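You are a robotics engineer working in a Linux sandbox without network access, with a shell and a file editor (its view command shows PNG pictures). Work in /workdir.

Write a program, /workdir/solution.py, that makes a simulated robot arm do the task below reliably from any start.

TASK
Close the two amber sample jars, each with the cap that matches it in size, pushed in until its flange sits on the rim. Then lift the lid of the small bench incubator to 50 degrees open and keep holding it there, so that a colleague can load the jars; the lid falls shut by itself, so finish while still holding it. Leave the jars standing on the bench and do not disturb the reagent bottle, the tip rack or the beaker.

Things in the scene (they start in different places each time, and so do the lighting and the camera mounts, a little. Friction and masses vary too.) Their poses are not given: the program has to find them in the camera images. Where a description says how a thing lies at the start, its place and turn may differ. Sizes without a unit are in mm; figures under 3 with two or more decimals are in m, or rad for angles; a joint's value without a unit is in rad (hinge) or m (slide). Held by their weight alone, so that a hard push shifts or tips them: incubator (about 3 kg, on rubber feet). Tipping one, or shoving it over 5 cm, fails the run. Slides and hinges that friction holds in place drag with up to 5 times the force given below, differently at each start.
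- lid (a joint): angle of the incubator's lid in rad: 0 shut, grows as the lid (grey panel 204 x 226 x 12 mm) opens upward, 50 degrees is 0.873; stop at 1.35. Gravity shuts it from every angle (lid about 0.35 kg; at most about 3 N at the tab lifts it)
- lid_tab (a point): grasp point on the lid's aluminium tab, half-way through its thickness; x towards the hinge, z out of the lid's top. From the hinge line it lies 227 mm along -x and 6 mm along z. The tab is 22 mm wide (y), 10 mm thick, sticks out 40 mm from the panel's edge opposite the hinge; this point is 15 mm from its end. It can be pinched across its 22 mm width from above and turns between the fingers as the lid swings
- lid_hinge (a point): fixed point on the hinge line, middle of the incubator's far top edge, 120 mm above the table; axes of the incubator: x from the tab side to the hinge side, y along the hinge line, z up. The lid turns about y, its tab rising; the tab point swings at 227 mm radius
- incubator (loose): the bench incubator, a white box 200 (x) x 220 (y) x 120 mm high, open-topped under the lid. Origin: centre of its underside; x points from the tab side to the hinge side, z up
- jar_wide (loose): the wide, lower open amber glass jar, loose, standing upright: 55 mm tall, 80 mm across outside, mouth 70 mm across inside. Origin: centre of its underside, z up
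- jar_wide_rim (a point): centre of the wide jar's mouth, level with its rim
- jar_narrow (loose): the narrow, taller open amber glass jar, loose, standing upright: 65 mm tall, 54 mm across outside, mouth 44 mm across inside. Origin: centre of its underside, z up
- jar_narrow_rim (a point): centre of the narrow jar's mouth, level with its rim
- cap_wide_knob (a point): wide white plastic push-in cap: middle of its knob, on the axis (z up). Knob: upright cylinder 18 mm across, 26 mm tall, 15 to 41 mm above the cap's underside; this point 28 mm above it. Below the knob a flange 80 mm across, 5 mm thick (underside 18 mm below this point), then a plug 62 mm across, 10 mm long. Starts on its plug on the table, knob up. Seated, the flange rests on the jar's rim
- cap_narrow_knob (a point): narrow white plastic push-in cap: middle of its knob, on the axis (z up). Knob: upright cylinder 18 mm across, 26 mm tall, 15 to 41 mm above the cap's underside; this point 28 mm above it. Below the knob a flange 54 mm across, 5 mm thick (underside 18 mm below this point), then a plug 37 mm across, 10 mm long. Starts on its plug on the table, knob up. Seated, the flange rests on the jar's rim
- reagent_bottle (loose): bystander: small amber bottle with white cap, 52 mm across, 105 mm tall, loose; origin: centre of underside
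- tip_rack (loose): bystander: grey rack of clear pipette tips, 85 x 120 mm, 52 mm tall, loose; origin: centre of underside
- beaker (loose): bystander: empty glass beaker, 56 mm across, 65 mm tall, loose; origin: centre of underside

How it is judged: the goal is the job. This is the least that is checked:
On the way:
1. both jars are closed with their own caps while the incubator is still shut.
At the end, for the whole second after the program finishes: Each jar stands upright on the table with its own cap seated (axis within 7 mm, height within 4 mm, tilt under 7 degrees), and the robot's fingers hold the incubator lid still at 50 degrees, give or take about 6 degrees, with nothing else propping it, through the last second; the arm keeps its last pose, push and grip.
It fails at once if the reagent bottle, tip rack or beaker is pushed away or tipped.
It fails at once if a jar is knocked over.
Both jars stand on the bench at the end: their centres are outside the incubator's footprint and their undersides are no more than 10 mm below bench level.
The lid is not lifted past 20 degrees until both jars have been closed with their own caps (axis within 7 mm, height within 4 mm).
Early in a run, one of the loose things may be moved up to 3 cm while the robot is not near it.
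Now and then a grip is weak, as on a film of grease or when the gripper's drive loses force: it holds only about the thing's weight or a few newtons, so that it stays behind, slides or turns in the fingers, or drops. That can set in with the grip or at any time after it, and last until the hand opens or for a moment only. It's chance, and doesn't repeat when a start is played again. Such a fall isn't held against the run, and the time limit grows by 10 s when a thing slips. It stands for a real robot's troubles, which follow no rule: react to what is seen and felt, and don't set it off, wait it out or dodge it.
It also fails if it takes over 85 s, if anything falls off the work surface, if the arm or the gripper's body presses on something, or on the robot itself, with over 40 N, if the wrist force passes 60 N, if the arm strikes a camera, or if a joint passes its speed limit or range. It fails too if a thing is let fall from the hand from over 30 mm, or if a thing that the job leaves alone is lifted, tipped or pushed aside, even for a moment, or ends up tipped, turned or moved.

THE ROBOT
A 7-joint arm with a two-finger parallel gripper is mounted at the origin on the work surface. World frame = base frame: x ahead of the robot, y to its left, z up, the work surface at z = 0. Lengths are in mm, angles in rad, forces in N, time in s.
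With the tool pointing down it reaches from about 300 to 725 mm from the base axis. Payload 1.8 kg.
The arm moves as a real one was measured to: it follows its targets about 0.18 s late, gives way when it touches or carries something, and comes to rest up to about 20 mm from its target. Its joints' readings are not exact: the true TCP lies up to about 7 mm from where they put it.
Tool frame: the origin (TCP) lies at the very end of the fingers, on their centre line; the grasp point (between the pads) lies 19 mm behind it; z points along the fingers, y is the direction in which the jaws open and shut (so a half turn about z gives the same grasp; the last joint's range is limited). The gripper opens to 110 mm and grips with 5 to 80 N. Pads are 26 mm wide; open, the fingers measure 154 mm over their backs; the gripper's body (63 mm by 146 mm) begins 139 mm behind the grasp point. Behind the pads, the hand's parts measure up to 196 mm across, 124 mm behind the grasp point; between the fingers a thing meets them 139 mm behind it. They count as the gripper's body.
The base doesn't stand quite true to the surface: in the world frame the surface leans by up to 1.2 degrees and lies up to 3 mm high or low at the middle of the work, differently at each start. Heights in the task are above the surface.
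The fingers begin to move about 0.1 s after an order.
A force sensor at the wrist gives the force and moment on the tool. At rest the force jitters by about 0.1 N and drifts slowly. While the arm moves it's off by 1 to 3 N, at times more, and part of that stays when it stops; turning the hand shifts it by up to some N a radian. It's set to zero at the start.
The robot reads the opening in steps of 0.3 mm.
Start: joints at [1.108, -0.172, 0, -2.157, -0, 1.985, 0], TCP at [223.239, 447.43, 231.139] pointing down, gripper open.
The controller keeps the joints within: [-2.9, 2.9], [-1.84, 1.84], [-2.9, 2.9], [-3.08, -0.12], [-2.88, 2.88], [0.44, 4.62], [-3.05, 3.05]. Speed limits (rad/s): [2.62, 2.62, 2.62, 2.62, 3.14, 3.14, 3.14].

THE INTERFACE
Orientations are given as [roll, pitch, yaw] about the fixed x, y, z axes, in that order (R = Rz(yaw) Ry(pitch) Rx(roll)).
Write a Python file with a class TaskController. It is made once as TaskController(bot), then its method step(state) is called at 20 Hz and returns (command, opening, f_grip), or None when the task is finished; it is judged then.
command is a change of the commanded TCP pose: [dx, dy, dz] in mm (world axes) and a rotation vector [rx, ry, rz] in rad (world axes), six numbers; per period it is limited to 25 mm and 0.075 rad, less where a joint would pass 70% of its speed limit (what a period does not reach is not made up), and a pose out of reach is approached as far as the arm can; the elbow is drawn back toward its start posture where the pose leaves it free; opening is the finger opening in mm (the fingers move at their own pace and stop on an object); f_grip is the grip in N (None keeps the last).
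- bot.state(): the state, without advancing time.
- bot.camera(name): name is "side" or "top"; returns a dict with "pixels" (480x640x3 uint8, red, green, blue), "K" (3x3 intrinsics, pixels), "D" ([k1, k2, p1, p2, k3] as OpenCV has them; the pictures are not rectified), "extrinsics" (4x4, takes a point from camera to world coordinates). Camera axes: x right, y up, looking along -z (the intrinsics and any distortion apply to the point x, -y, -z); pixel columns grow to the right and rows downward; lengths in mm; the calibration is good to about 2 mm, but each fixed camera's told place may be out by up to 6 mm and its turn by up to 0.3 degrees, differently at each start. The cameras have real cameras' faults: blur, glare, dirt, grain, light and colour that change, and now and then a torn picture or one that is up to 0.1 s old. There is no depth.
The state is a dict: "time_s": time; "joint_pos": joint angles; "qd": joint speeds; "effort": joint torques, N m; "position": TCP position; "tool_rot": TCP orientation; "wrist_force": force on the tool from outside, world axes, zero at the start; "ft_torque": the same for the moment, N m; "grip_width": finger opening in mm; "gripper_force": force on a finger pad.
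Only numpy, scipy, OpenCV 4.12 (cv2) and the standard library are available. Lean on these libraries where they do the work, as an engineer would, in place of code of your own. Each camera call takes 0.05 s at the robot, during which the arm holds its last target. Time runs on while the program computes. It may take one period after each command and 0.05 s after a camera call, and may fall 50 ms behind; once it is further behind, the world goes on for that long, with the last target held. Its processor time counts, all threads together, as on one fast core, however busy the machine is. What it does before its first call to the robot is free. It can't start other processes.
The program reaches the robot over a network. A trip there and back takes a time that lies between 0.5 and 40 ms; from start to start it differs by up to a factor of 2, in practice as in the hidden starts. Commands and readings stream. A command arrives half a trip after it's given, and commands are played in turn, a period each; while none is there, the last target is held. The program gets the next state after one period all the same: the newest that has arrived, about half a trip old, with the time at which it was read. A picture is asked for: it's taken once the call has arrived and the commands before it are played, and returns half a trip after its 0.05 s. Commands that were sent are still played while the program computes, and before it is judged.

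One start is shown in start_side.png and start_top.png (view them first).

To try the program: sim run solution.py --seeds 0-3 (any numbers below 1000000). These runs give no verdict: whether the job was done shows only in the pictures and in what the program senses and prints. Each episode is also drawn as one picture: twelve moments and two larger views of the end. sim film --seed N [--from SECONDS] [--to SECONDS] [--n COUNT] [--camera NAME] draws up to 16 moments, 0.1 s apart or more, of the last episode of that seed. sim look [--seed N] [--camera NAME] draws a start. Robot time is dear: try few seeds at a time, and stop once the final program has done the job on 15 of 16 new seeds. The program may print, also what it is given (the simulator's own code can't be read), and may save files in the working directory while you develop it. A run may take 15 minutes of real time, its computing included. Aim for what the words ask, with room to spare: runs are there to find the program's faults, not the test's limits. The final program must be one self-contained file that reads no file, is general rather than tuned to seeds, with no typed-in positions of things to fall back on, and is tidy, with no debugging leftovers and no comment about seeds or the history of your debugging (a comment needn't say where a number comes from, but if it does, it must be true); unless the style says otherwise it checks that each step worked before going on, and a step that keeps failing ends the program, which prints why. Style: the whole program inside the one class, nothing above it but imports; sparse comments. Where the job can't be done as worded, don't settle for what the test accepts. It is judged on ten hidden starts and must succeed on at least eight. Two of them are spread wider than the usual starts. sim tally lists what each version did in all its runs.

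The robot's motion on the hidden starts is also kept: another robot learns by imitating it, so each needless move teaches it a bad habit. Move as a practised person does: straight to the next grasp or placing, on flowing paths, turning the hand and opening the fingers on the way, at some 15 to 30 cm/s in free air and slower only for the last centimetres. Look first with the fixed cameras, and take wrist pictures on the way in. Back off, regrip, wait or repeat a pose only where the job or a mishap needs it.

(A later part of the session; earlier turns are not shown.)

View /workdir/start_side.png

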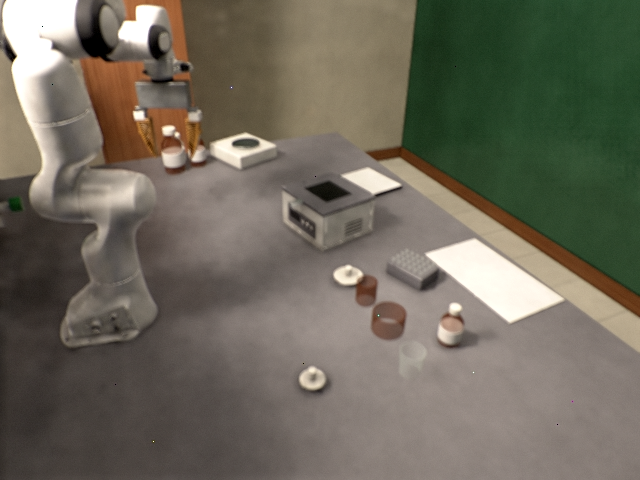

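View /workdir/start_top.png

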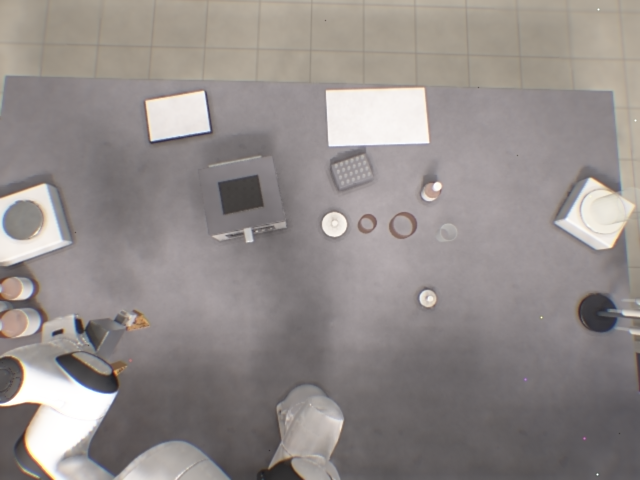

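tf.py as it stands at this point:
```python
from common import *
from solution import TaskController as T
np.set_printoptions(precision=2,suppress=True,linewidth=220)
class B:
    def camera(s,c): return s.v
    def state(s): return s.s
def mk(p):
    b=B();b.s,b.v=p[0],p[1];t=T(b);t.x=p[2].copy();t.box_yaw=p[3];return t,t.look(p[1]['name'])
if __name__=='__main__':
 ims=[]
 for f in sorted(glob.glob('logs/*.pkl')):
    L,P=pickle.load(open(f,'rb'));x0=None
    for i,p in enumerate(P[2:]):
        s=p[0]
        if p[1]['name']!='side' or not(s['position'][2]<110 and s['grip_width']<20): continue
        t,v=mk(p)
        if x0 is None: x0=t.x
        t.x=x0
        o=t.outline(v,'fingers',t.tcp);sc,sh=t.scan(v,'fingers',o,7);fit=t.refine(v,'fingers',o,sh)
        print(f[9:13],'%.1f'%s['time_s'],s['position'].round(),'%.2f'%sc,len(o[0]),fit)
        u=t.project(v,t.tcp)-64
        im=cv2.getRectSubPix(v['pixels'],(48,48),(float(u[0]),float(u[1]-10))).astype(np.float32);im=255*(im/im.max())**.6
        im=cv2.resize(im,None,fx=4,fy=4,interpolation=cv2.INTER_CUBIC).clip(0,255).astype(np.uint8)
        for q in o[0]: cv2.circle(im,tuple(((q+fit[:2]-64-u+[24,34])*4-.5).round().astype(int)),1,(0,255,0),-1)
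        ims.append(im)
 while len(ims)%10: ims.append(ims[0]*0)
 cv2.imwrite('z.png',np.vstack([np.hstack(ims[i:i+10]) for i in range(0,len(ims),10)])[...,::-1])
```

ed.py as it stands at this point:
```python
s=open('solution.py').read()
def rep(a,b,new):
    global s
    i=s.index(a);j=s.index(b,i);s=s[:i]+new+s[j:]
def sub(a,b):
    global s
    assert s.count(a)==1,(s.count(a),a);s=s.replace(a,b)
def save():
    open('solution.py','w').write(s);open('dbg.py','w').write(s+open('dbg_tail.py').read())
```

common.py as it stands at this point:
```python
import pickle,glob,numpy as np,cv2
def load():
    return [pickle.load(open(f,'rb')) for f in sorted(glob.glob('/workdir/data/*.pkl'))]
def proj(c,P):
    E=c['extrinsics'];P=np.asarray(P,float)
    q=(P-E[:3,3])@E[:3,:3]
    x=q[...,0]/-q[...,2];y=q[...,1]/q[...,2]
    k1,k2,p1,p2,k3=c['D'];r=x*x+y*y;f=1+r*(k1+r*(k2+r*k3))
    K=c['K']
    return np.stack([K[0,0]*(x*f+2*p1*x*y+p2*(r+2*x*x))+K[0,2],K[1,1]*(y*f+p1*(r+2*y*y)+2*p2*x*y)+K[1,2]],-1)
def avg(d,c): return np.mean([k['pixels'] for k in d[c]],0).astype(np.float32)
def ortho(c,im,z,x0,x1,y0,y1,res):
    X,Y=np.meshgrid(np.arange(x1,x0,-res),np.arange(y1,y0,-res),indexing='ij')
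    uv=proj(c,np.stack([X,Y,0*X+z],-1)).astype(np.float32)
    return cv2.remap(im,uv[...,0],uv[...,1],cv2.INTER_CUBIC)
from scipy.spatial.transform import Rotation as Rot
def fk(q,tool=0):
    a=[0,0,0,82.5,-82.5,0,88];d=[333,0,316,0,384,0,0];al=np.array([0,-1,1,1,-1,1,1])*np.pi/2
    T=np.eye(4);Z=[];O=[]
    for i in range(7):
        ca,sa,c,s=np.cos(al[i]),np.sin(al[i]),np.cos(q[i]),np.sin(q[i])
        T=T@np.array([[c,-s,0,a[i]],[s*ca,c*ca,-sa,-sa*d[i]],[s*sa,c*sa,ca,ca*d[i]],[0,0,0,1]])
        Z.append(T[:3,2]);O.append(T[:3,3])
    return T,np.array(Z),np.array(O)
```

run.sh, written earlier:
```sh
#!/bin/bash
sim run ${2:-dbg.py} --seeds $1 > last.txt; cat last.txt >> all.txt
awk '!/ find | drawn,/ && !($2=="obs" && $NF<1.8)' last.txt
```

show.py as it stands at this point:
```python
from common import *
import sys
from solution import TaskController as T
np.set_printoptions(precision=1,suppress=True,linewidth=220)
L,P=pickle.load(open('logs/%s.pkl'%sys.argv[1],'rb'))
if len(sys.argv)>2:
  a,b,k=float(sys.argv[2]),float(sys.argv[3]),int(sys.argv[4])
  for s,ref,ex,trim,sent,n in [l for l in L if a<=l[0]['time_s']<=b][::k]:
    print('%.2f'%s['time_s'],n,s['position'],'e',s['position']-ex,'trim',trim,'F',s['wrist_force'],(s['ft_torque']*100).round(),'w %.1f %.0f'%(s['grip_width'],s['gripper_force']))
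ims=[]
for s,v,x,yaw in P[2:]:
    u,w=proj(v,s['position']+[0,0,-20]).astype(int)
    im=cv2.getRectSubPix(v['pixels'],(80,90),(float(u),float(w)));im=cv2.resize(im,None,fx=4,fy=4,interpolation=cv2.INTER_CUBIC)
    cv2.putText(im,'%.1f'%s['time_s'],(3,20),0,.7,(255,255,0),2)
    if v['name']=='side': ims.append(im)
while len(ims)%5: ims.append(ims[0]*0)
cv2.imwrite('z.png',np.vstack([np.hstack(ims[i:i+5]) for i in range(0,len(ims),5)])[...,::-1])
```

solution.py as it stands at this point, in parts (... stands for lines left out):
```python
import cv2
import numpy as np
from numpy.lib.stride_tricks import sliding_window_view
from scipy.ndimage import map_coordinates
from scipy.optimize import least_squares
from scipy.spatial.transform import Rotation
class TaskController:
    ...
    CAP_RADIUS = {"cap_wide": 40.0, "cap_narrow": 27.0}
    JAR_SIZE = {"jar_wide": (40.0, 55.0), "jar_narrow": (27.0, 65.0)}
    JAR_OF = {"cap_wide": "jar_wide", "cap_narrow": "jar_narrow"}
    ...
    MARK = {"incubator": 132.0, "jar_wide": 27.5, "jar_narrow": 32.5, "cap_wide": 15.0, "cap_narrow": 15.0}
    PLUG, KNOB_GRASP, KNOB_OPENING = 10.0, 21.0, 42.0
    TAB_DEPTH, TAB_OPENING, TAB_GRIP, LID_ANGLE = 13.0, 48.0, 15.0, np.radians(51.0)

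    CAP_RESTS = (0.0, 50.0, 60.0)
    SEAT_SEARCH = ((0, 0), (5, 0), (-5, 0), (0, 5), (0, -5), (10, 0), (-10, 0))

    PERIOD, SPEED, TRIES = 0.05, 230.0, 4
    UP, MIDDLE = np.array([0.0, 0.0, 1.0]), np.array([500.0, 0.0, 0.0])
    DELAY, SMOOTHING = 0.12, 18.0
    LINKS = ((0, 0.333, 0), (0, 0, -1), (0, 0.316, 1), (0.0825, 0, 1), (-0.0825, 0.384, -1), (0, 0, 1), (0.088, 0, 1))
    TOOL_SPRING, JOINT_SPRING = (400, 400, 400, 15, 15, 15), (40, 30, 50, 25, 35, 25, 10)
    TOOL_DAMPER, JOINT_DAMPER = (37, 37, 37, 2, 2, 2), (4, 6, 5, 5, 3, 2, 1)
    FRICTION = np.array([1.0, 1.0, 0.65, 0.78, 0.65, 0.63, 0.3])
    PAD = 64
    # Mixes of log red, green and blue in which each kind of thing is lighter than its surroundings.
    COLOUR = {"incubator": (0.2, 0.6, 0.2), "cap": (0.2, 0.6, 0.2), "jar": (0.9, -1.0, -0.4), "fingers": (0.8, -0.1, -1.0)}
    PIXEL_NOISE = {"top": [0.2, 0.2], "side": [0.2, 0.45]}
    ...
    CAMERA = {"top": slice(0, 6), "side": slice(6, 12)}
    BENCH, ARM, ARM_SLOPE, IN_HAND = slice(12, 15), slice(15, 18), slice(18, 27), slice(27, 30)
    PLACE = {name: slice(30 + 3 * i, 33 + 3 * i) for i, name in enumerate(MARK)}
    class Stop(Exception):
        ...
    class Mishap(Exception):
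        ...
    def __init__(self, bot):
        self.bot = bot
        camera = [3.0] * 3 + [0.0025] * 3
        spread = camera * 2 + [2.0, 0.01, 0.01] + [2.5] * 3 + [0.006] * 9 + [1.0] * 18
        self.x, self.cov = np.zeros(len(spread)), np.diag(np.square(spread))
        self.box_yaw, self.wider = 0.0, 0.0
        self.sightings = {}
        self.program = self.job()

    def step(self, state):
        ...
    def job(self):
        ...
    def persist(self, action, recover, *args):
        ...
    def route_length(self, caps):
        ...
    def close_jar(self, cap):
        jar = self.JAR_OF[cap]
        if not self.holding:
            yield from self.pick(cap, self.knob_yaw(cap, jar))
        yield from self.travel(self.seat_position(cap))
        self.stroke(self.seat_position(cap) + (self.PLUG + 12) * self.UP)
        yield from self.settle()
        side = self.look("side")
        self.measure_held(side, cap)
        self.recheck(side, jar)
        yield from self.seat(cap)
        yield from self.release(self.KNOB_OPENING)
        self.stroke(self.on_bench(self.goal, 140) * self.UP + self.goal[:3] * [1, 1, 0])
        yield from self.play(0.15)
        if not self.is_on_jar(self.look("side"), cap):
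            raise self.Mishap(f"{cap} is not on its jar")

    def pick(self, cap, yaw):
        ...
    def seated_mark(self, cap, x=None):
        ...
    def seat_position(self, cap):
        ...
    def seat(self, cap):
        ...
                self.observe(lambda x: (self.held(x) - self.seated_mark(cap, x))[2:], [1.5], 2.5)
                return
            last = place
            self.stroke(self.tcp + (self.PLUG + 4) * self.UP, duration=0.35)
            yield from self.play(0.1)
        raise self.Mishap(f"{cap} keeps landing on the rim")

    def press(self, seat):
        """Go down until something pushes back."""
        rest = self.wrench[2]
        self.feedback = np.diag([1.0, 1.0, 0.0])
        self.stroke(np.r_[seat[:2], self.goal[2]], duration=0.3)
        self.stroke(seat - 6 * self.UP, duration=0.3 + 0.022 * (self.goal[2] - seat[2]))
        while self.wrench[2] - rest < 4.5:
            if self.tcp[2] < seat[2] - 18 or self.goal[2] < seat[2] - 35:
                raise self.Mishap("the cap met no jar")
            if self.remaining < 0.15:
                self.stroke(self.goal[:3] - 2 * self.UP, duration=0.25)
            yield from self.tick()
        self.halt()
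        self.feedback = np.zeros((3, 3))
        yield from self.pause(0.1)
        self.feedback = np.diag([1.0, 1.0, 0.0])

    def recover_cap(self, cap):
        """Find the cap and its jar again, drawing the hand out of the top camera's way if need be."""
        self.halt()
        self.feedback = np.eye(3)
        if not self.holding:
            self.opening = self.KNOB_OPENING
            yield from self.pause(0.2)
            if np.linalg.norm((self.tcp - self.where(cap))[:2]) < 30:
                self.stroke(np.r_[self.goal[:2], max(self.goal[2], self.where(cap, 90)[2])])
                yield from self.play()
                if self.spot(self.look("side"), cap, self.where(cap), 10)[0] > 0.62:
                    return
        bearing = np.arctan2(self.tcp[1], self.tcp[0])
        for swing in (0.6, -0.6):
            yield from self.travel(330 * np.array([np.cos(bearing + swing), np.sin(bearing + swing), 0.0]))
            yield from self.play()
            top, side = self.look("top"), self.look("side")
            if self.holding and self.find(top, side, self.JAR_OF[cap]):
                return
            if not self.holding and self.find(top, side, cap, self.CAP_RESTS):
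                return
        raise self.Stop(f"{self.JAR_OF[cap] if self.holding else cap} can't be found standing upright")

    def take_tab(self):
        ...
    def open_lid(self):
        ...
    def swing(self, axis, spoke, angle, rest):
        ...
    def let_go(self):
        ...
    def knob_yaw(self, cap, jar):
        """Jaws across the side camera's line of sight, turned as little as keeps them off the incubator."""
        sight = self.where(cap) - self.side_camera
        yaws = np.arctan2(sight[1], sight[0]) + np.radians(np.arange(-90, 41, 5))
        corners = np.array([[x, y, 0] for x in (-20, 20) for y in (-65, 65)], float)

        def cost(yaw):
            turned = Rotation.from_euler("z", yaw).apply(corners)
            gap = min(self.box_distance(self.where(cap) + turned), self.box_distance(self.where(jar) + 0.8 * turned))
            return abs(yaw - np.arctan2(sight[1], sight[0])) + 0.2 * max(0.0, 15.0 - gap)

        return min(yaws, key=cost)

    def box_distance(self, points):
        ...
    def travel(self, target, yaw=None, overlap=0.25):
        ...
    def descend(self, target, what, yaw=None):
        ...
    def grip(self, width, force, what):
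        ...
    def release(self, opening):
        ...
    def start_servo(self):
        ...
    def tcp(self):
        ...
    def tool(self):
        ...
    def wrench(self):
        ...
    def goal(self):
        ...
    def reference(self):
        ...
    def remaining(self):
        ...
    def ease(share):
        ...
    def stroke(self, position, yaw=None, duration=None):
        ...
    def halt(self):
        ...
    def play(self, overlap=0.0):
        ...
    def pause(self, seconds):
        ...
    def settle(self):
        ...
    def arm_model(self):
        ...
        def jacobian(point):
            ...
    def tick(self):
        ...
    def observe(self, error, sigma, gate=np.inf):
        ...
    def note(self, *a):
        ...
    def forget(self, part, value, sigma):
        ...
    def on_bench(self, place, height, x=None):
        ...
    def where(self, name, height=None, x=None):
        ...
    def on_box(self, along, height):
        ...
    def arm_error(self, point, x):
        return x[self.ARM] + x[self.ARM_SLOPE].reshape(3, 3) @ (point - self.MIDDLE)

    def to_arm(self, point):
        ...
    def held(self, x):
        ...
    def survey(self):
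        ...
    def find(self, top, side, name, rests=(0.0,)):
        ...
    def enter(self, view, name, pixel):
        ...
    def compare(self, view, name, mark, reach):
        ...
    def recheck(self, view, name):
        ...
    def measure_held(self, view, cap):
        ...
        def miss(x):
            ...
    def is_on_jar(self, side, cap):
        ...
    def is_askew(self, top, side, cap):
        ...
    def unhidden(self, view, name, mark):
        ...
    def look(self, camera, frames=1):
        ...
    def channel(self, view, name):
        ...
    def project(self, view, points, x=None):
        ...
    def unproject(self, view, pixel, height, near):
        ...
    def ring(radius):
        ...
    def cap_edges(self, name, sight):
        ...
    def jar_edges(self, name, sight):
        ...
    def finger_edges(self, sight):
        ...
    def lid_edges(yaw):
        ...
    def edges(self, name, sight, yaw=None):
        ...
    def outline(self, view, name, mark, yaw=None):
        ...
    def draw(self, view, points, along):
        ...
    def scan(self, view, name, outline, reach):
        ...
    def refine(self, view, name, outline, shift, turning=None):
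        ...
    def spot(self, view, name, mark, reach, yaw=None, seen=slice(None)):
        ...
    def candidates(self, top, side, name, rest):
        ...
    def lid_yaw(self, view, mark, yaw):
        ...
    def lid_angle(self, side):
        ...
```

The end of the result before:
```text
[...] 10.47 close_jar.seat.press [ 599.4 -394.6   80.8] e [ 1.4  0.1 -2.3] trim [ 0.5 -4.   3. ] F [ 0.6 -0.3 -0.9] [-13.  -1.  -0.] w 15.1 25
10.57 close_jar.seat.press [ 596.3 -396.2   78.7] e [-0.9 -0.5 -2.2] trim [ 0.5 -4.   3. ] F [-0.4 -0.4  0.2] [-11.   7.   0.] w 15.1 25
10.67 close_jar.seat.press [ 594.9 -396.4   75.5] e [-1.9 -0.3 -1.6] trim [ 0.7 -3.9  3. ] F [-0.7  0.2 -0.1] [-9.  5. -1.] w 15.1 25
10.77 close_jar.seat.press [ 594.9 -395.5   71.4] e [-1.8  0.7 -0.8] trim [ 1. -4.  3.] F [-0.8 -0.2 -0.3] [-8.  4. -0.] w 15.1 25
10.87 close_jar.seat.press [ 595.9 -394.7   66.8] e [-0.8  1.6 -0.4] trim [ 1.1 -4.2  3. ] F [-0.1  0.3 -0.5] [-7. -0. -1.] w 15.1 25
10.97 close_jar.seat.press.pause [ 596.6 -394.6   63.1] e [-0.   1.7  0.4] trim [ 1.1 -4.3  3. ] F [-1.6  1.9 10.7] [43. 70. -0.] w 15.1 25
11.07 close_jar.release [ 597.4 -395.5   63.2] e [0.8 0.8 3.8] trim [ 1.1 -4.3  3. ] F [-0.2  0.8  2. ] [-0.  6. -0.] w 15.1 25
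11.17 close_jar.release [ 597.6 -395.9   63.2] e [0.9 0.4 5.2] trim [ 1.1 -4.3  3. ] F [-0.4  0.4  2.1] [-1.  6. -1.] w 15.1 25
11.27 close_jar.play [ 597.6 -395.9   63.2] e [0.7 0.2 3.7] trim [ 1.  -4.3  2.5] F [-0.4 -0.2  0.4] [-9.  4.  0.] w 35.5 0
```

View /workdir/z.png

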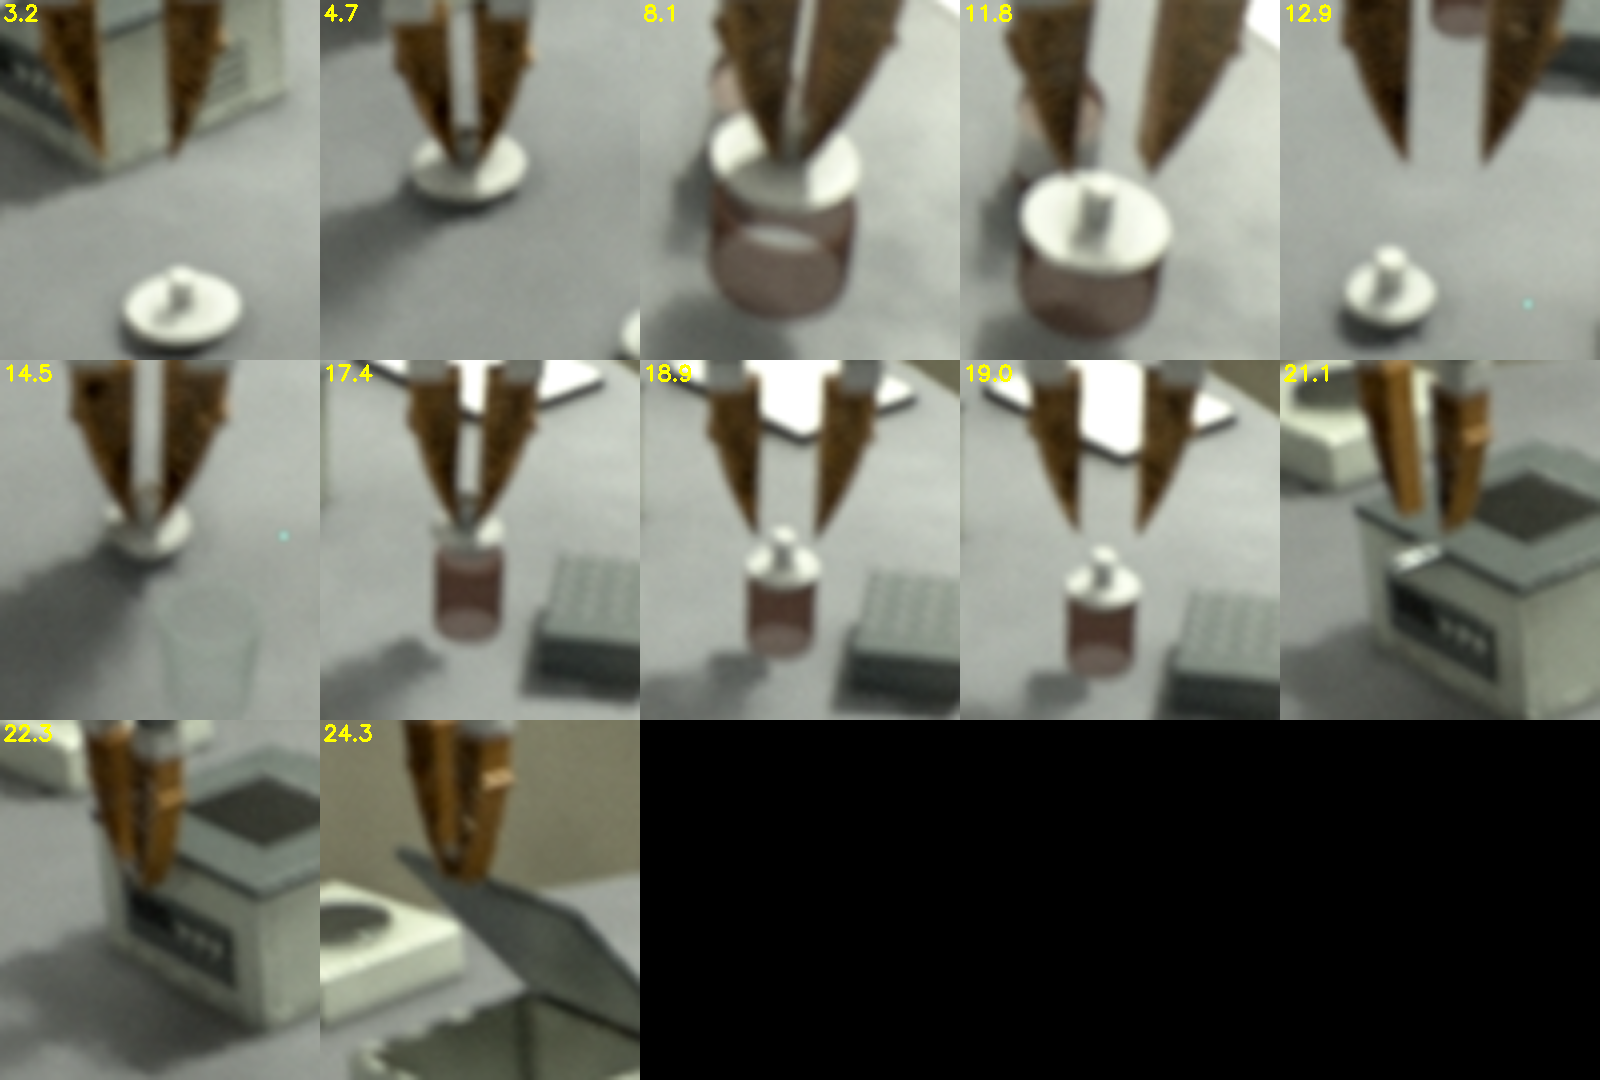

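```bash
cd /workdir; cat > tc.py <<'E'
from tf import *
A=[];b=[];G=[]
for n,f in enumerate(sorted(glob.glob('logs/*.pkl'))):
    L,P=pickle.load(open(f,'rb'))
    if len(P)<6 or f[9:13] in('1635','4952','0348'): continue
    x0=P[2][2]
    for p in P[2:]:
        s=p[0]
        if p[1]['name']!='side' or not(s['position'][2]<135 and s['grip_width']<23): continue
        t,v=mk(p);t.x=x0;sc,px=t.spot(v,'fingers',t.tcp,7)
        if sc<.6: continue
        up=t.project(v,t.tcp-t.tool[:,2])-t.project(v,t.tcp);a=np.array([up[1],-up[0]])/np.linalg.norm(up)
        g=np.array([a@(t.project(v,t.tcp+e)-t.project(v,t.tcp)) for e in np.eye(3)]);k=np.linalg.norm(g)
        r=np.hypot(*t.tcp[:2]);er=np.r_[t.tcp[:2]/r,0];et=np.cross([0,0,1],er)
        A.append([g@er/k,g@et/k,g@er/k*(r-550)/100]);b.append(a@(px-t.project(v,t.tcp))/k);G.append(n)
        print(f[9:13],t.tcp.round(),np.array(A[-1]),'%.1f'%b[-1])
A,b,G=map(np.array,(A,b,G));Z=(G[:,None]==np.unique(G)).astype(float)
C=Z@Z.T*6+np.eye(len(b))*.6;W=np.linalg.inv(C);cov=np.linalg.inv(A.T@W@A);x=cov@A.T@W@b;print(x,np.sqrt(np.diag(cov)))
E
python3 tc.py
```

```text
7552 [432.  41.  24.] [-0.92  0.4   1.06] 3.4
7552 [ 605. -230.   92.] [-0.97  0.23 -0.95] 1.3
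7552 [ 455. -169.   21.] [-1.    0.07  0.65] 3.1
7552 [ 621. -102.  101.] [-0.93  0.36 -0.74] 2.1
5103 [453. -61.  21.] [-0.97  0.25  0.9 ] -0.1
5103 [ 559. -209.   88.] [-0.98  0.2  -0.46] -0.1
5103 [ 419. -290.   20.] [-0.99 -0.15  0.4 ] -0.6
5103 [563.  24.  99.] [-0.88  0.47 -0.12] 2.0
0139 [ 525. -263.   20.] [-1.    0.08 -0.37] 7.2
0139 [ 650. -271.   88.] [-0.96  0.27 -1.48] 7.4
0139 [556. -91.  20.] [-0.95  0.31 -0.13] 7.7
0139 [687.  18.  95.] [-0.84  0.54 -1.16] 7.6
0214 [ 399. -161.   22.] [-1.    0.01  1.2 ] 8.1
0214 [ 691. -166.   93.] [-0.91  0.42 -1.46] 9.7
0214 [ 538. -372.   25.] [-1.    0.07 -1.03] 9.0
0214 [515. -64.  98.] [-0.94  0.34  0.29] 9.3
0252 [513.  23.  21.] [-0.91  0.41  0.33] 6.5
0252 [ 562. -389.   89.] [-1.    0.04 -1.33] 5.2
0252 [ 459. -331.   23.] [-0.99 -0.14 -0.16] 5.1
0252 [ 577. -131.   99.] [-0.96  0.27 -0.4 ] 6.1
6822 [536. -80.  22.] [-0.94  0.34  0.08] 3.7
6822 [ 665. -205.  100.] [-0.93  0.37 -1.36] 4.6
6822 [ 514. -215.   24.] [-0.99  0.15 -0.07] 4.1
6822 [ 543. -327.   92.] [-0.99  0.11 -0.83] 4.5
6822 [430. 177. 113.] [-0.76  0.65  0.65] 2.2
6860 [434.  39.  23.] [-0.92  0.39  1.05] 5.0
6860 [601. -33.  88.] [-0.91  0.42 -0.47] 6.5
6860 [ 380. -246.   23.] [-0.98 -0.21  0.95] 4.5
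6860 [ 512. -384.   98.] [-1.   -0.04 -0.9 ] 4.9
6860 [419. 211. 116.] [-0.75  0.66  0.61] 3.7
6903 [452.   4.  22.] [-0.93  0.37  0.92] 7.7
6903 [ 600. -389.   85.] [-0.99  0.15 -1.63] 7.1
6903 [ 489. -223.   19.] [-1.    0.07  0.13] 7.2
6903 [693.  45. 100.] [-0.82  0.57 -1.18] 8.9
6903 [445. 314. 119.] [-0.63  0.78  0.03] 7.3
6927 [603. -44.  21.] [-0.9   0.43 -0.49] 6.0
6927 [ 465. -272.   93.] [-1.   -0.02  0.11] 4.9
6927 [ 435. -180.   18.] [-1.    0.03  0.79] 5.5
6927 [ 436. -179.   19.] [-1.    0.04  0.79] 5.4
6927 [ 586. -168.   86.] [-0.96  0.28 -0.58] 5.5
6927 [427. 264. 119.] [-0.67  0.74  0.33] 5.2
[-5.04  2.31 -0.15] [0.8  0.55 0.16]
```

```bash
cd /workdir; python3 - <<'E'
from ed import *
sub("[2.5] * 3 + [0.006] * 9","[2.0, 2.0, 2.5] + [0.004] * 9")
sub("        self.box_yaw, self.wider","        self.x[self.ARM] = self.ARM_OFFSET\n        self.box_yaw, self.wider")
sub("    DELAY, SMOOTHING","    # Usual offset of the true TCP from its reading: radial, tangential, up.\n    ARM_OFFSET = (-5.0, 2.0, 0.0)\n    DELAY, SMOOTHING")
sub('''        return x[self.ARM] + x[self.ARM_SLOPE].reshape(3, 3) @ (point - self.MIDDLE)''','''        cos, sin = point[:2] / np.hypot(*point[:2])
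        turn = np.array([[cos, -sin, 0], [sin, cos, 0], [0, 0, 1]])
        return turn @ x[self.ARM] + x[self.ARM_SLOPE].reshape(3, 3) @ (point - self.MIDDLE)''')
rep("    def press(","    def recover_cap",'''    def press(self, seat):
        """Go down until something keeps pushing back."""
        rest, firm = self.wrench[2], 0
        self.feedback = np.diag([1.0, 1.0, 0.0])
        self.stroke(np.r_[seat[:2], self.goal[2]], duration=0.3)
        self.stroke(seat - 6 * self.UP, duration=0.3 + 0.022 * (self.goal[2] - seat[2]))
        while firm < 3:
            if self.tcp[2] < seat[2] - 18 or self.goal[2] < seat[2] - 35:
                raise self.Mishap("the cap met no jar")
            if not firm and self.remaining < 0.15:
                self.stroke(self.goal[:3] - 2 * self.UP, duration=0.25)
            yield from self.tick()
            firm = firm + 1 if self.wrench[2] - rest > (2.0 if firm else 4.5) else 0
            if firm:
                self.halt()

''')
sub("self.stroke(self.seat_position(cap) + (self.PLUG + 12) * self.UP)","self.stroke(self.seat_position(cap) + (self.PLUG + 12) * self.UP, duration=0.7)")
sub("sight = self.where(cap) - self.side_camera","sight = (self.where(cap) + self.where(jar)) / 2 - self.side_camera")
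save()
E
cat > inj_tail.py <<'E'
B2=TaskController
class TaskController(B2):
    MODE=0
    def __init__(s,bot):
        B2.__init__(s,bot); s.k={}
    def once(s,k):
        s.k[k]=s.k.get(k,0)+1; return s.k[k]
    def step(s,st):
        r=B2.step(s,st)
        if r is None: return r
        n=s.log[-1][-1]
        if s.holding and s.holding[0]==s.DROP and 'travel' in n and np.linalg.norm((s.tcp-s.where(s.DROP))[:2])>25 and s.once('drop')<=4:
            return r[0],30,r[2]
        if s.holding and s.holding[0]=='the tab' and s.tcp[2]>200 and s.once('lid')<=4:
            return r[0],34,r[2]
        return r
    def seat(s,cap):
        if cap!=s.DROP and s.once('rim')==1:
            yield from s.press(s.seat_position(cap)+[5.5,3,0])
        else: yield from B2.seat(s,cap)
E
(cat dbg.py inj_tail.py; echo "    DROP='cap_narrow'") > inj1.py; (cat dbg.py inj_tail.py; echo "    DROP='cap_wide'") > inj2.py
sed -i 's/!\/ find | drawn,\//!\/ drawn,| fingers 0| held 0\/ \&\& !($1<1 \&\& $2=="find") \&\& !($2=="recheck" \&\& $6>.5 \&\& !\/[1-9][0-9]*\\.[0-9]* *\\]|\\[[ -]*[1-9]\/)/' run.sh; ./run.sh 8 inj1.py;./run.sh 10 inj2.py
```

```text
seed 8: ran (31.76 s, 1.14 s of it while the program computed)
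  peaks (forces smoothed over 0.04 s; joint_speed as a share of its limit): {'wrist_N': 20.09, 'joint_speed': 0.46}
  printed:
    id 20935321
    3.25 recheck cap_wide side 0.85 0.83 [ 4.89 -2.26]
    8.96 on_jar 0.74 [ 2.17 -1.11]
    11.82 recheck jar_narrow top 0.89 0.31 [-0.13 -0.09]
    Trying again: cap_narrow slipped from the fingers.
    15.53 find cap_narrow 0.82 [ 290.93 -160.43    0.  ]
    18.12 recheck jar_narrow top 0.89 0.76 [ 1.12 -1.3 ]
    Trying again: cap_narrow slipped from the fingers.
    21.27 find cap_narrow 0.56 [ 694.77 -331.87    0.  ]
    21.27 obs [2.59 0.35] 5.42
    24.38 touch [-3.38 -0.23 51.73]
    Trying again: the fingers landed on cap_narrow.
    28.18 find cap_narrow 0.54 [ 701.42 -331.92    0.  ]
    30.32 find cap_narrow 0.53 [ 701.42 -331.92    0.  ]
    Stopped: cap_narrow can't be found standing upright
1 run
seed 10: ran (29.34 s, 0.85 s of it while the program computed)
  peaks (forces smoothed over 0.04 s; joint_speed as a share of its limit): {'wrist_N': 6.88, 'joint_speed': 0.36}
  printed:
    id 21031043
    Trying again: cap_wide slipped from the fingers.
    9.16 find cap_wide 0.85 [ 517.15 -153.38    0.  ]
    15.47 pressed [ 0.16 -0.38 -0.22] [-0.28  0.01  1.31 -0.03  0.11  0.01]
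    16.17 on_jar 0.78 [0.01 0.35]
    22.73 on_jar 0.76 [-0.2   0.67]
    22.77 recheck incubator top 0.84 0.6 [-4.01  4.67]
    24.52 recheck incubator side 0.7 0.45 [-5.28 -0.44]
    25.83 seated 0.9 0.82 [-0.07  0.37 -1.57]
    25.83 seated 0.88 0.63 [-1.11 -0.8  -2.64]
    27.93 short 2.95 21.76 [-0.93 -0.95 -4.79]
    27.98 lid 50.0 [32 45 46 47 49 53 55 56 57 57 56 55 53 47 39 27]
    Both jars are closed and the lid is held open.
1 run
```

```bash
cd /workdir; cat > allp.py <<'E'
from common import *
import sys
L,P=pickle.load(open('logs/%s.pkl'%sys.argv[1],'rb'));ims=[]
for s,v,x,y in P:
    if not float(sys.argv[2])<=s['time_s']<=float(sys.argv[3]): continue
    im=(v['pixels'][110:390,130:530] if v['name']=='top' else v['pixels'][150:430,170:570]).copy();cv2.putText(im,'%.1f'%s['time_s'],(3,20),0,.7,(255,255,0),2);ims.append(im)
while len(ims)%4: ims.append(ims[0]*0)
cv2.imwrite(sys.argv[4],np.vstack([np.hstack(ims[i:i+4]) for i in range(0,len(ims),4)])[...,::-1])
E
python3 allp.py 20935321 11 40 z2.png; python3 allp.py 21031043 22 30 z3.png; python3 show.py 20935321 12 21 2 | grep -v "w 42"; python3 show.py 21031043 25 29 3
```

View /workdir/z2.png

View /workdir/z3.png

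```text
12.02 close_jar.travel.play [ 420.5 -261.7   23.3] e [ 0.  -0.3 -1.2] trim [ 2.1 -3.1  1.8] F [ 0.2 -0.1 -1.2] [-5.  6.  0.] w 15.1 25
12.12 close_jar.travel.play [ 420.8 -260.8   27.2] e [ 0.3  0.6 -4.1] trim [ 2.  -3.1  2.3] F [-0.3  1.3 -1.7] [-6.  5.  0.] w 15.1 25
12.22 close_jar.travel.play [ 421.7 -259.5   39.1] e [ 1.2  1.8 -4.7] trim [ 1.9 -3.3  2.8] F [-0.4  0.9 -2.7] [-4.  4. -1.] w 15.1 25
12.32 close_jar.travel.play [ 423.4 -259.6   58.5] e [ 2.9  1.8 -2.6] trim [ 1.6 -3.5  3.2] F [-0.3  2.1 -0.7] [-6.  0.  0.] w 15.1 25
12.42 close_jar.travel.play [ 424.5 -260.5   82. ] e [4.  0.9 0.6] trim [ 1.2 -3.7  3.2] F [ 1.2 -1.1 -0.2] [-7. -2.  0.] w 15.1 25
12.52 close_jar.travel.play [ 424.4 -261.6  105.1] e [3.4 0.4 2.9] trim [ 0.7 -3.7  3. ] F [-0.3  0.4  0.4] [-3.  5.  0.] w 15.1 25
12.62 close_jar.travel.play [ 425.  -264.5  124.7] e [1.1 1.  3.3] trim [ 0.5 -3.8  2.6] F [-1.1  1.   0.3] [ 6. 14.  0.] w 15.1 25
12.72 close_jar.travel.play [ 429.5 -271.6  139.1] e [-0.9  1.7  2.7] trim [ 0.6 -4.   2.2] F [-0.5  1.7  0.2] [ 9. 14. -1.] w 15.1 25
12.82 close_jar.travel.play [ 438.4 -284.   148.2] e [-2.   1.5  2.6] trim [ 0.8 -4.2  1.9] F [-0.4  1.5  1.2] [ 7. 13.  1.] w 15.1 25
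12.92 close_jar.travel.play [ 450.7 -301.6  151.6] e [-2.2 -1.   1.8] trim [ 1.1 -4.2  1.6] F [ 1.6  1.2 -1.7] [-1.  7.  0.] w 15.1 25
13.02 close_jar.settle.play [ 465.  -320.2  151.7] e [-1.3 -3.4  0.2] trim [ 1.2 -3.9  1.6] F [ 1.4 -2.  -0.8] [-9. -1. -2.] w 27.5 0
13.12 close_jar.settle.play [ 478.7 -336.4  151. ] e [ 0.  -4.5 -0.7] trim [ 1.3 -3.3  1.6] F [ 2.  -0.1 -0.2] [-15.  -5.  -0.] w 20.7 0
13.22 recover_cap.pause [ 490.  -348.   148.6] e [ 1.4 -4.  -0.5] trim [ 1.2 -2.8  1.7] F [ 0.3 -0.9 -0.5] [-18. -10.  -1.] w 2.8 0
13.32 recover_cap.pause [ 496.3 -353.3  143. ] e [ 1.5 -1.9 -0.9] trim [ 0.9 -2.5  1.8] F [1.3 0.7 0. ] [-14. -10.  -0.] w 0.5 0
13.42 recover_cap.travel.play [ 497.2 -353.7  138. ] e [-0.3  1.1 -2.4] trim [ 0.9 -2.6  2. ] F [-0.   0.1 -0.6] [-6. -2. -1.] w 26.5 0
13.52 recover_cap.travel.play [ 497.4 -353.9  137.2] e [-1.2  2.  -1.6] trim [ 1.1 -2.8  2.3] F [ 0.3 -0.  -0.1] [-1.  5.  0.] w 40.1 0
13.62 recover_cap.travel.play [ 497.8 -354.7  137.8] e [-0.6  0.5 -0.3] trim [ 1.2 -2.9  2.3] F [0.3 0.1 0.7] [-10.  -1.  -1.] w 41.8 0
17.87 close_jar.pick.grip [ 295.8 -160.6   22.1] e [-0.1  1.1 -0.4] trim [ 1.6 -3.7  1.2] F [-0.   0.4  0.4] [-6.  2. -1.] w 16.1 6
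17.97 close_jar.pick.grip [ 295.9 -160.6   22.1] e [ 0.   1.  -0.2] trim [ 1.6 -3.7  1.2] F [0.  0.1 1. ] [-1.  9.  1.] w 15.1 25
18.23 close_jar.travel.play [ 295.9 -160.6   22.1] e [ 0.   1.  -0.3] trim [ 1.6 -3.8  1.2] F [-0.   0.1  0.8] [-1.  7.  0.] w 15.1 25
18.32 close_jar.travel.play [ 295.9 -160.6   22.1] e [ 0.   1.  -0.9] trim [ 1.6 -3.9  1.3] F [0.3 0.1 0. ] [-4.  4.  1.] w 15.1 25
18.43 close_jar.travel.play [ 296.2 -160.6   24.2] e [ 0.3  1.  -3. ] trim [ 1.5 -4.1  1.6] F [ 0.  -0.4 -1.3] [-6.  1.  1.] w 15.1 25
18.52 close_jar.travel.play [ 296.1 -160.7   33.2] e [ 0.2  0.9 -3.7] trim [ 1.5 -4.2  2. ] F [-1.  -0.1 -1.4] [-4.  2.  1.] w 15.1 25
18.62 close_jar.travel.play [ 297.2 -162.    49.9] e [ 1.3 -0.3 -2. ] trim [ 1.4 -4.2  2.3] F [ 1.2 -0.4 -2. ] [-7.  2. -0.] w 15.1 25
18.73 close_jar.travel.play [ 298.7 -163.2   71.8] e [ 2.8 -1.5  0.8] trim [ 1.1 -4.   2.3] F [ 0.5 -1.3 -0.8] [-9.  0. -2.] w 15.1 25
18.82 close_jar.travel.play [ 299.2 -163.7   94.7] e [ 3.2 -2.   2.9] trim [ 0.7 -3.8  2. ] F [1.6 0.  0.7] [-6. -0.  0.] w 15.1 25
18.93 close_jar.travel.play [ 298.9 -164.2  115.2] e [ 1.8 -1.4  3.1] trim [ 0.4 -3.6  1.6] F [-0.7  1.5  0.1] [-0.  9.  0.] w 15.1 25
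19.02 close_jar.travel.play [ 300.6 -166.4  131.4] e [-0.4  0.1  2. ] trim [ 0.4 -3.6  1.4] F [-1.6 -0.3  1.3] [ 3. 14.  0.] w 15.1 25
19.12 close_jar.travel.play [ 306.2 -171.5  142.9] e [-2.1  1.8  1.4] trim [ 0.6 -3.7  1.2] F [-1.1  1.1  1.6] [ 8. 16.  1.] w 15.1 25
19.23 close_jar.travel.play [ 316.2 -181.2  149.5] e [-3.   2.3  1.6] trim [ 1. -4.  1.] F [-0.8  1.9  0.3] [11. 21. -0.] w 15.1 25
19.32 close_jar.travel.play [ 330.2 -194.6  151.9] e [-3.1  2.2  1.3] trim [ 1.3 -4.3  0.8] F [ 1.   0.5 -0.9] [ 5. 12.  0.] w 15.1 25
19.43 close_jar.travel.play [ 347.8 -210.9  153. ] e [-2.3  1.7  1.4] trim [ 1.7 -4.5  0.7] F [-1.   1.5  1.4] [ 0.  6. -0.] w 18.4 0
19.52 recover_cap.pause [ 368.2 -229.6  153.8] e [-0.8  0.7  1.8] trim [ 1.8 -4.6  0.5] F [1.5 1.4 0.2] [-3.  1. -0.] w 2.5 0
19.62 recover_cap.pause [ 387.6 -247.7  153.3] e [ 3.8 -3.4  1.2] trim [ 1.5 -4.4  0.3] F [ 1.  -0.6  1.5] [-35. -34.  -2.] w 10.1 0
19.73 recover_cap.travel.play [ 395.2 -255.9  150.3] e [ 4.3 -4.9 -1.8] trim [ 0.9 -3.8  0.4] F [ 1.2 -0.4  0.3] [-24. -17.  -1.] w 36.5 0
19.82 recover_cap.travel.play [ 395.  -256.3  148.6] e [ 1.5 -3.3 -3.5] trim [ 0.7 -3.3  0.8] F [-0.5  0.4 -0.3] [-2.  9. -0.] w 41.3 0
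19.93 recover_cap.travel.play [ 395.4 -254.8  149. ] e [ 1.6 -4.1 -2.9] trim [ 0.5 -2.9  1.2] F [ 0.8 -1.   0.2] [-23.  -4.  -1.] w 41.8 0
25.02 take_tab.descend [471.7 143.8 141.1] e [-0.2 -1.8 -0.2] trim [ 0.7 -1.   1.3] F [-0.4  0.6  0. ] [ 3. -0.  1.] w 47.9 0
25.18 take_tab.descend [468.3 146.1 123.9] e [-3.3  0.3 -3.4] trim [ 1.1 -0.9  1.8] F [-1.1  0.3 -1.7] [ 6. -1.  1.] w 47.9 0
25.32 take_tab.descend [468.8 146.7 117.9] e [-2.7  0.8 -1.7] trim [ 1.6 -1.1  2.2] F [-0.8 -0.6 -0.1] [-3. 35.  4.] w 47.9 1
25.48 take_tab.grip [468.8 146.4 116.8] e [-2.7  0.6  0.6] trim [ 1.6 -1.1  2.2] F [-1.5  0.   0.8] [ 9. 45.  5.] w 47.9 1
25.62 take_tab.grip [468.5 149.5 116.2] e [-3.1  3.6  1. ] trim [ 1.6 -1.1  2.2] F [-1.8  0.8  3.5] [30. 70. 11.] w 20.2 16
25.88 open_lid.swing [468.5 149.5 116.3] e [-3.1  3.6  1.1] trim [ 1.6 -1.1  2.1] F [-2.3  1.2  2.6] [52. 71. 11.] w 20.2 16
26.03 open_lid.swing [468.5 149.5 116.3] e [-3.1  3.6 -0. ] trim [ 1.6 -1.1  2. ] F [-2.   1.5  1.6] [50. 62. 11.] w 20.2 16
26.18 open_lid.swing [468.7 149.5 118.7] e [-3.3  3.5 -5. ] trim [ 1.7 -1.1  2.6] F [-1.1  1.4 -3. ] [52. 31. 12.] w 20.2 15
26.33 open_lid.swing [469.7 149.4 132.1] e [-4.   3.1 -7.1] trim [ 2.1 -1.   3.9] F [-2.   0.2 -3.3] [45. 54. 13.] w 20.2 16
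26.48 open_lid.swing [473.4 149.9 156.4] e [-4.7  2.6 -5.4] trim [ 2.8 -0.9  5. ] F [-2.4  0.4 -3.8] [30. 72. 17.] w 20.2 18
26.63 open_lid.swing [481.4 151.2 185.5] e [-5.   2.2 -3.3] trim [ 4.  -0.9  5.5] F [-0.2  1.4 -4. ] [24. 66. 17.] w 20.2 21
26.78 open_lid.swing [494.4 153.7 215.7] e [-4.6  2.2 -1.2] trim [ 5.3 -0.8  5.4] F [-1.9  0.2 -2.6] [11. 60. 15.] w 20.2 22
26.93 open_lid.swing [510.  155.5 242.2] e [-4.8  0.6 -0.6] trim [ 6.2 -1.   5.6] F [-3.5 -1.6 -0.6] [-49.  83.   3.] w 31.8 1
27.08 open_lid.swing [530.8 158.6 266.3] e [-0.5  0.3  2.3] trim [ 6.4 -0.8  5.4] F [-1.5  5.1 -0.6] [256. 104.   0.] w 24.9 7
27.23 open_lid.swing [545.1 163.6 279.2] e [-0.6  2.3  0.1] trim [ 6.6 -1.1  4.8] F [-1.8  1.1 -1.6] [ -7. 129.  10.] w 20.2 20
27.38 open_lid.swing [549.9 164.6 283.1] e [-5.2  1.4 -4.6] trim [ 7.5 -1.   5.1] F [-3.4 -0.1 -2. ] [ -5. 149.   7.] w 20.2 20
27.53 open_lid.swing [553.4 165.4 285.8] e [-5.3  1.4 -5.1] trim [ 8.8 -0.8  5.4] F [-2.7  0.4 -2.2] [ -3. 133.   8.] w 20.2 21
27.68 open_lid.swing [555.7 165.9 287.4] e [-3.9  1.8 -4.2] trim [10.  -0.7  5.7] F [-2.9  0.  -2. ] [ -2. 140.   8.] w 20.2 21
27.83 open_lid.swing [556.8 166.1 288.2] e [-2.9  1.9 -3.6] trim [10.8 -0.6  5.9] F [-3.1  0.1 -1.7] [ -1. 152.   9.] w 20.2 22
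```

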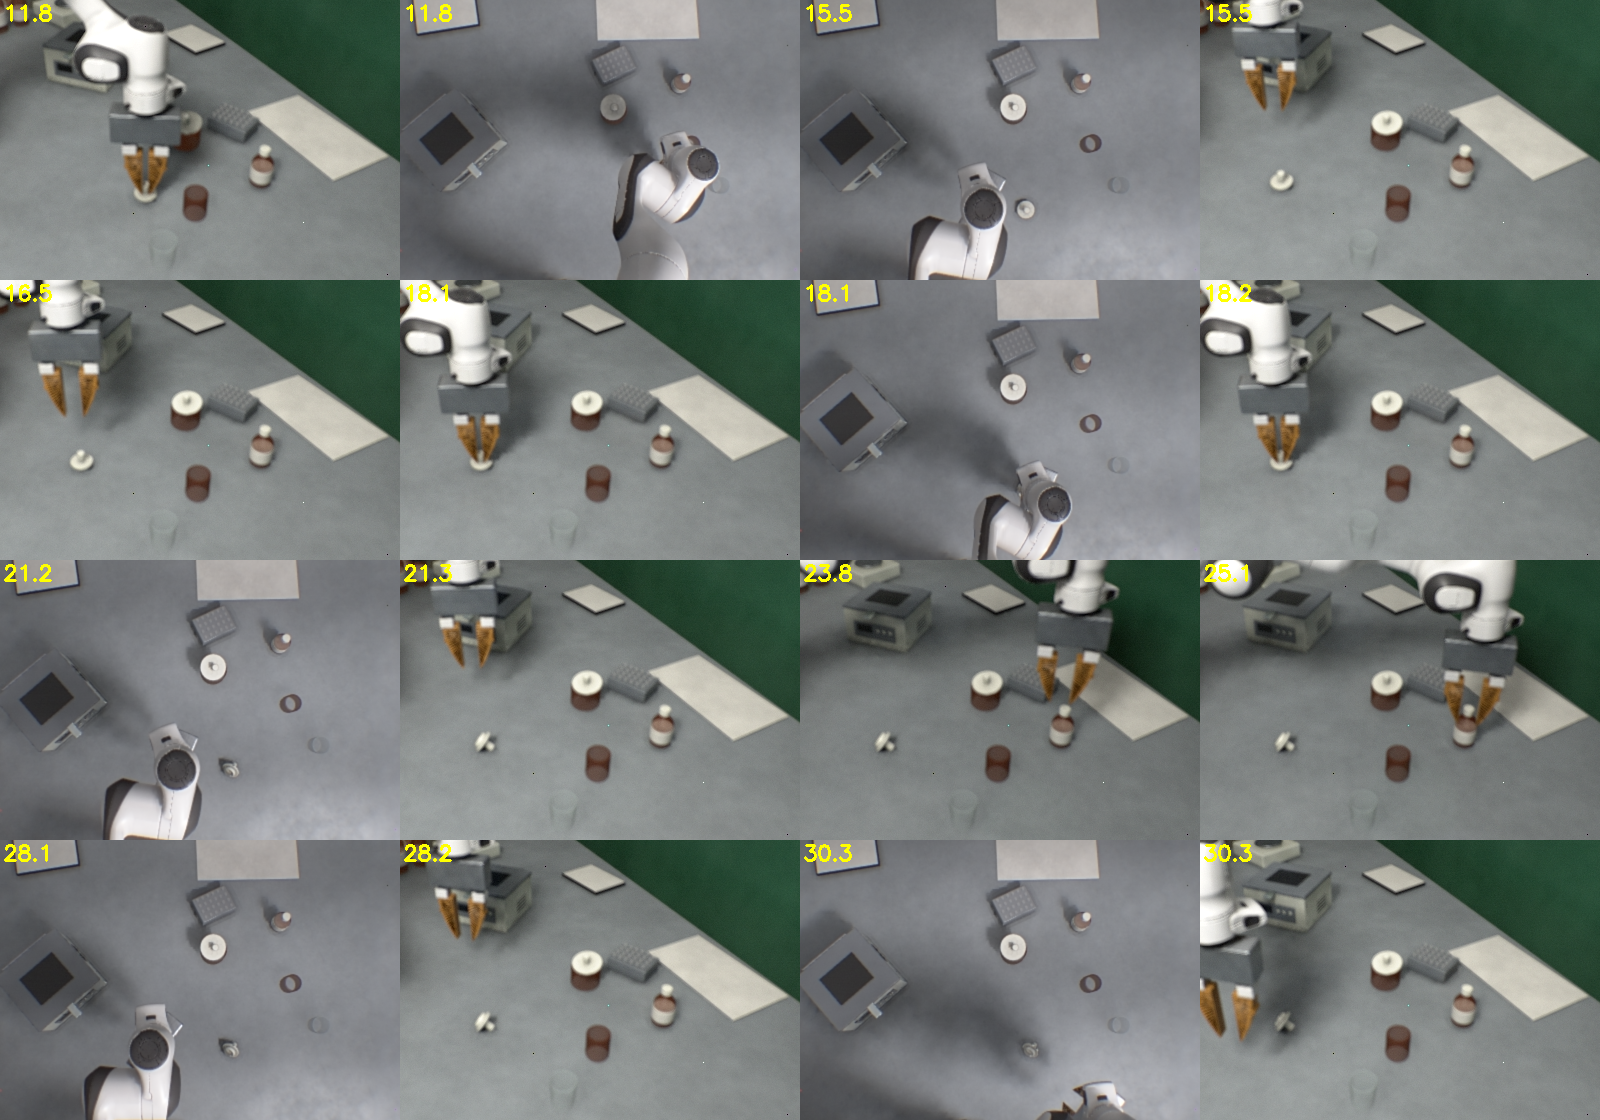

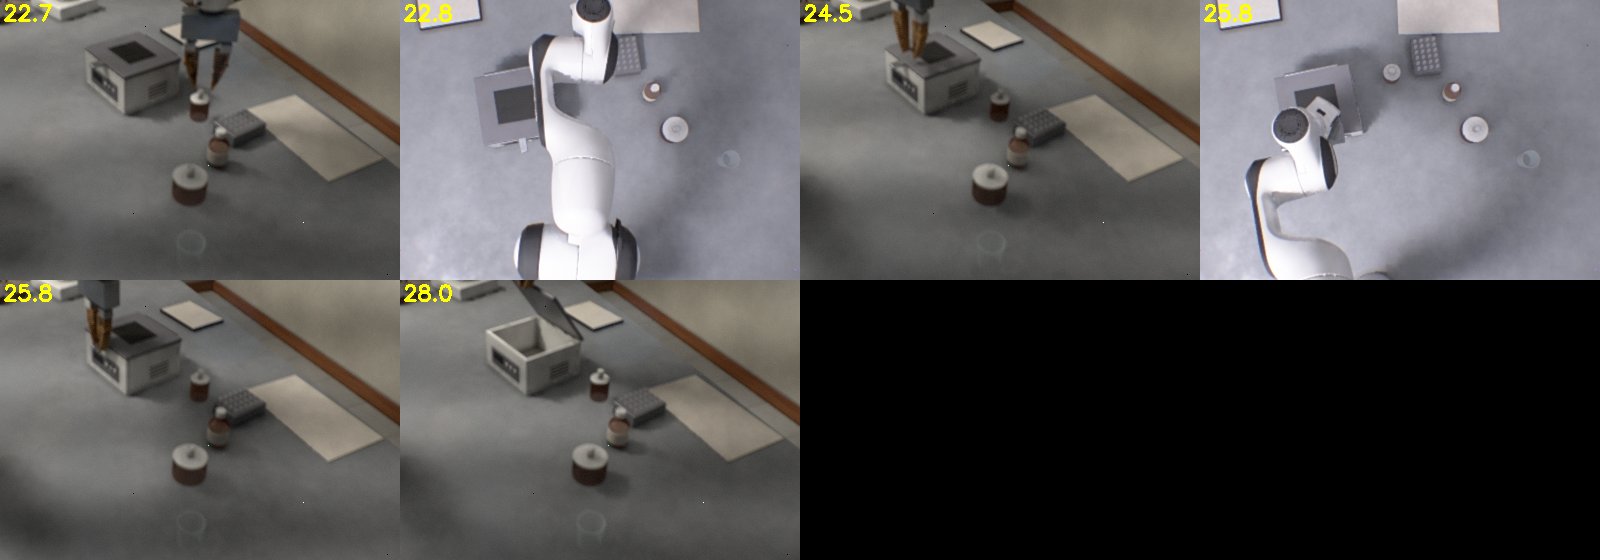

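```bash
cd /workdir; cat > ti.py <<'E'
from tf import *
T.note=lambda s,*a:None
for id in ('21031043','20806903'):
  L,P=pickle.load(open('logs/%s.pkl'%id,'rb'))
  for p in P[:-1]:
    t,v=mk(p);t.x=P[2][2];t.box_yaw=P[2][3];m=t.where('incubator');seen=t.unhidden(v,'incubator',m)
    r=[(round(t.spot(v,'incubator',m,17,t.box_yaw+np.radians(d),seen)[0],2)) for d in (-12,-8,-4,0,4,8,12)]
    print('%.1f'%p[0]['time_s'],v['name'],r,t.spot(v,'incubator',m,17,None,seen)[1]-t.project(v,m),'%.2f'%t.spot(v,'incubator',m,0,None,seen)[0])
E
python3 ti.py
```

```text
Traceback (most recent call last):
  File "/workdir/ti.py", line 6, in <module>
    t,v=mk(p);t.x=P[2][2];t.box_yaw=P[2][3];m=t.where('incubator');seen=t.unhidden(v,'incubator',m)
                                                                        ~~~~~~~~~~^^^^^^^^^^^^^^^^^
  File "/workdir/solution.py", line 615, in unhidden
    if self.holding and self.holding[0] != name:
       ^^^^^^^^^^^^
AttributeError: 'TaskController' object has no attribute 'holding'
```

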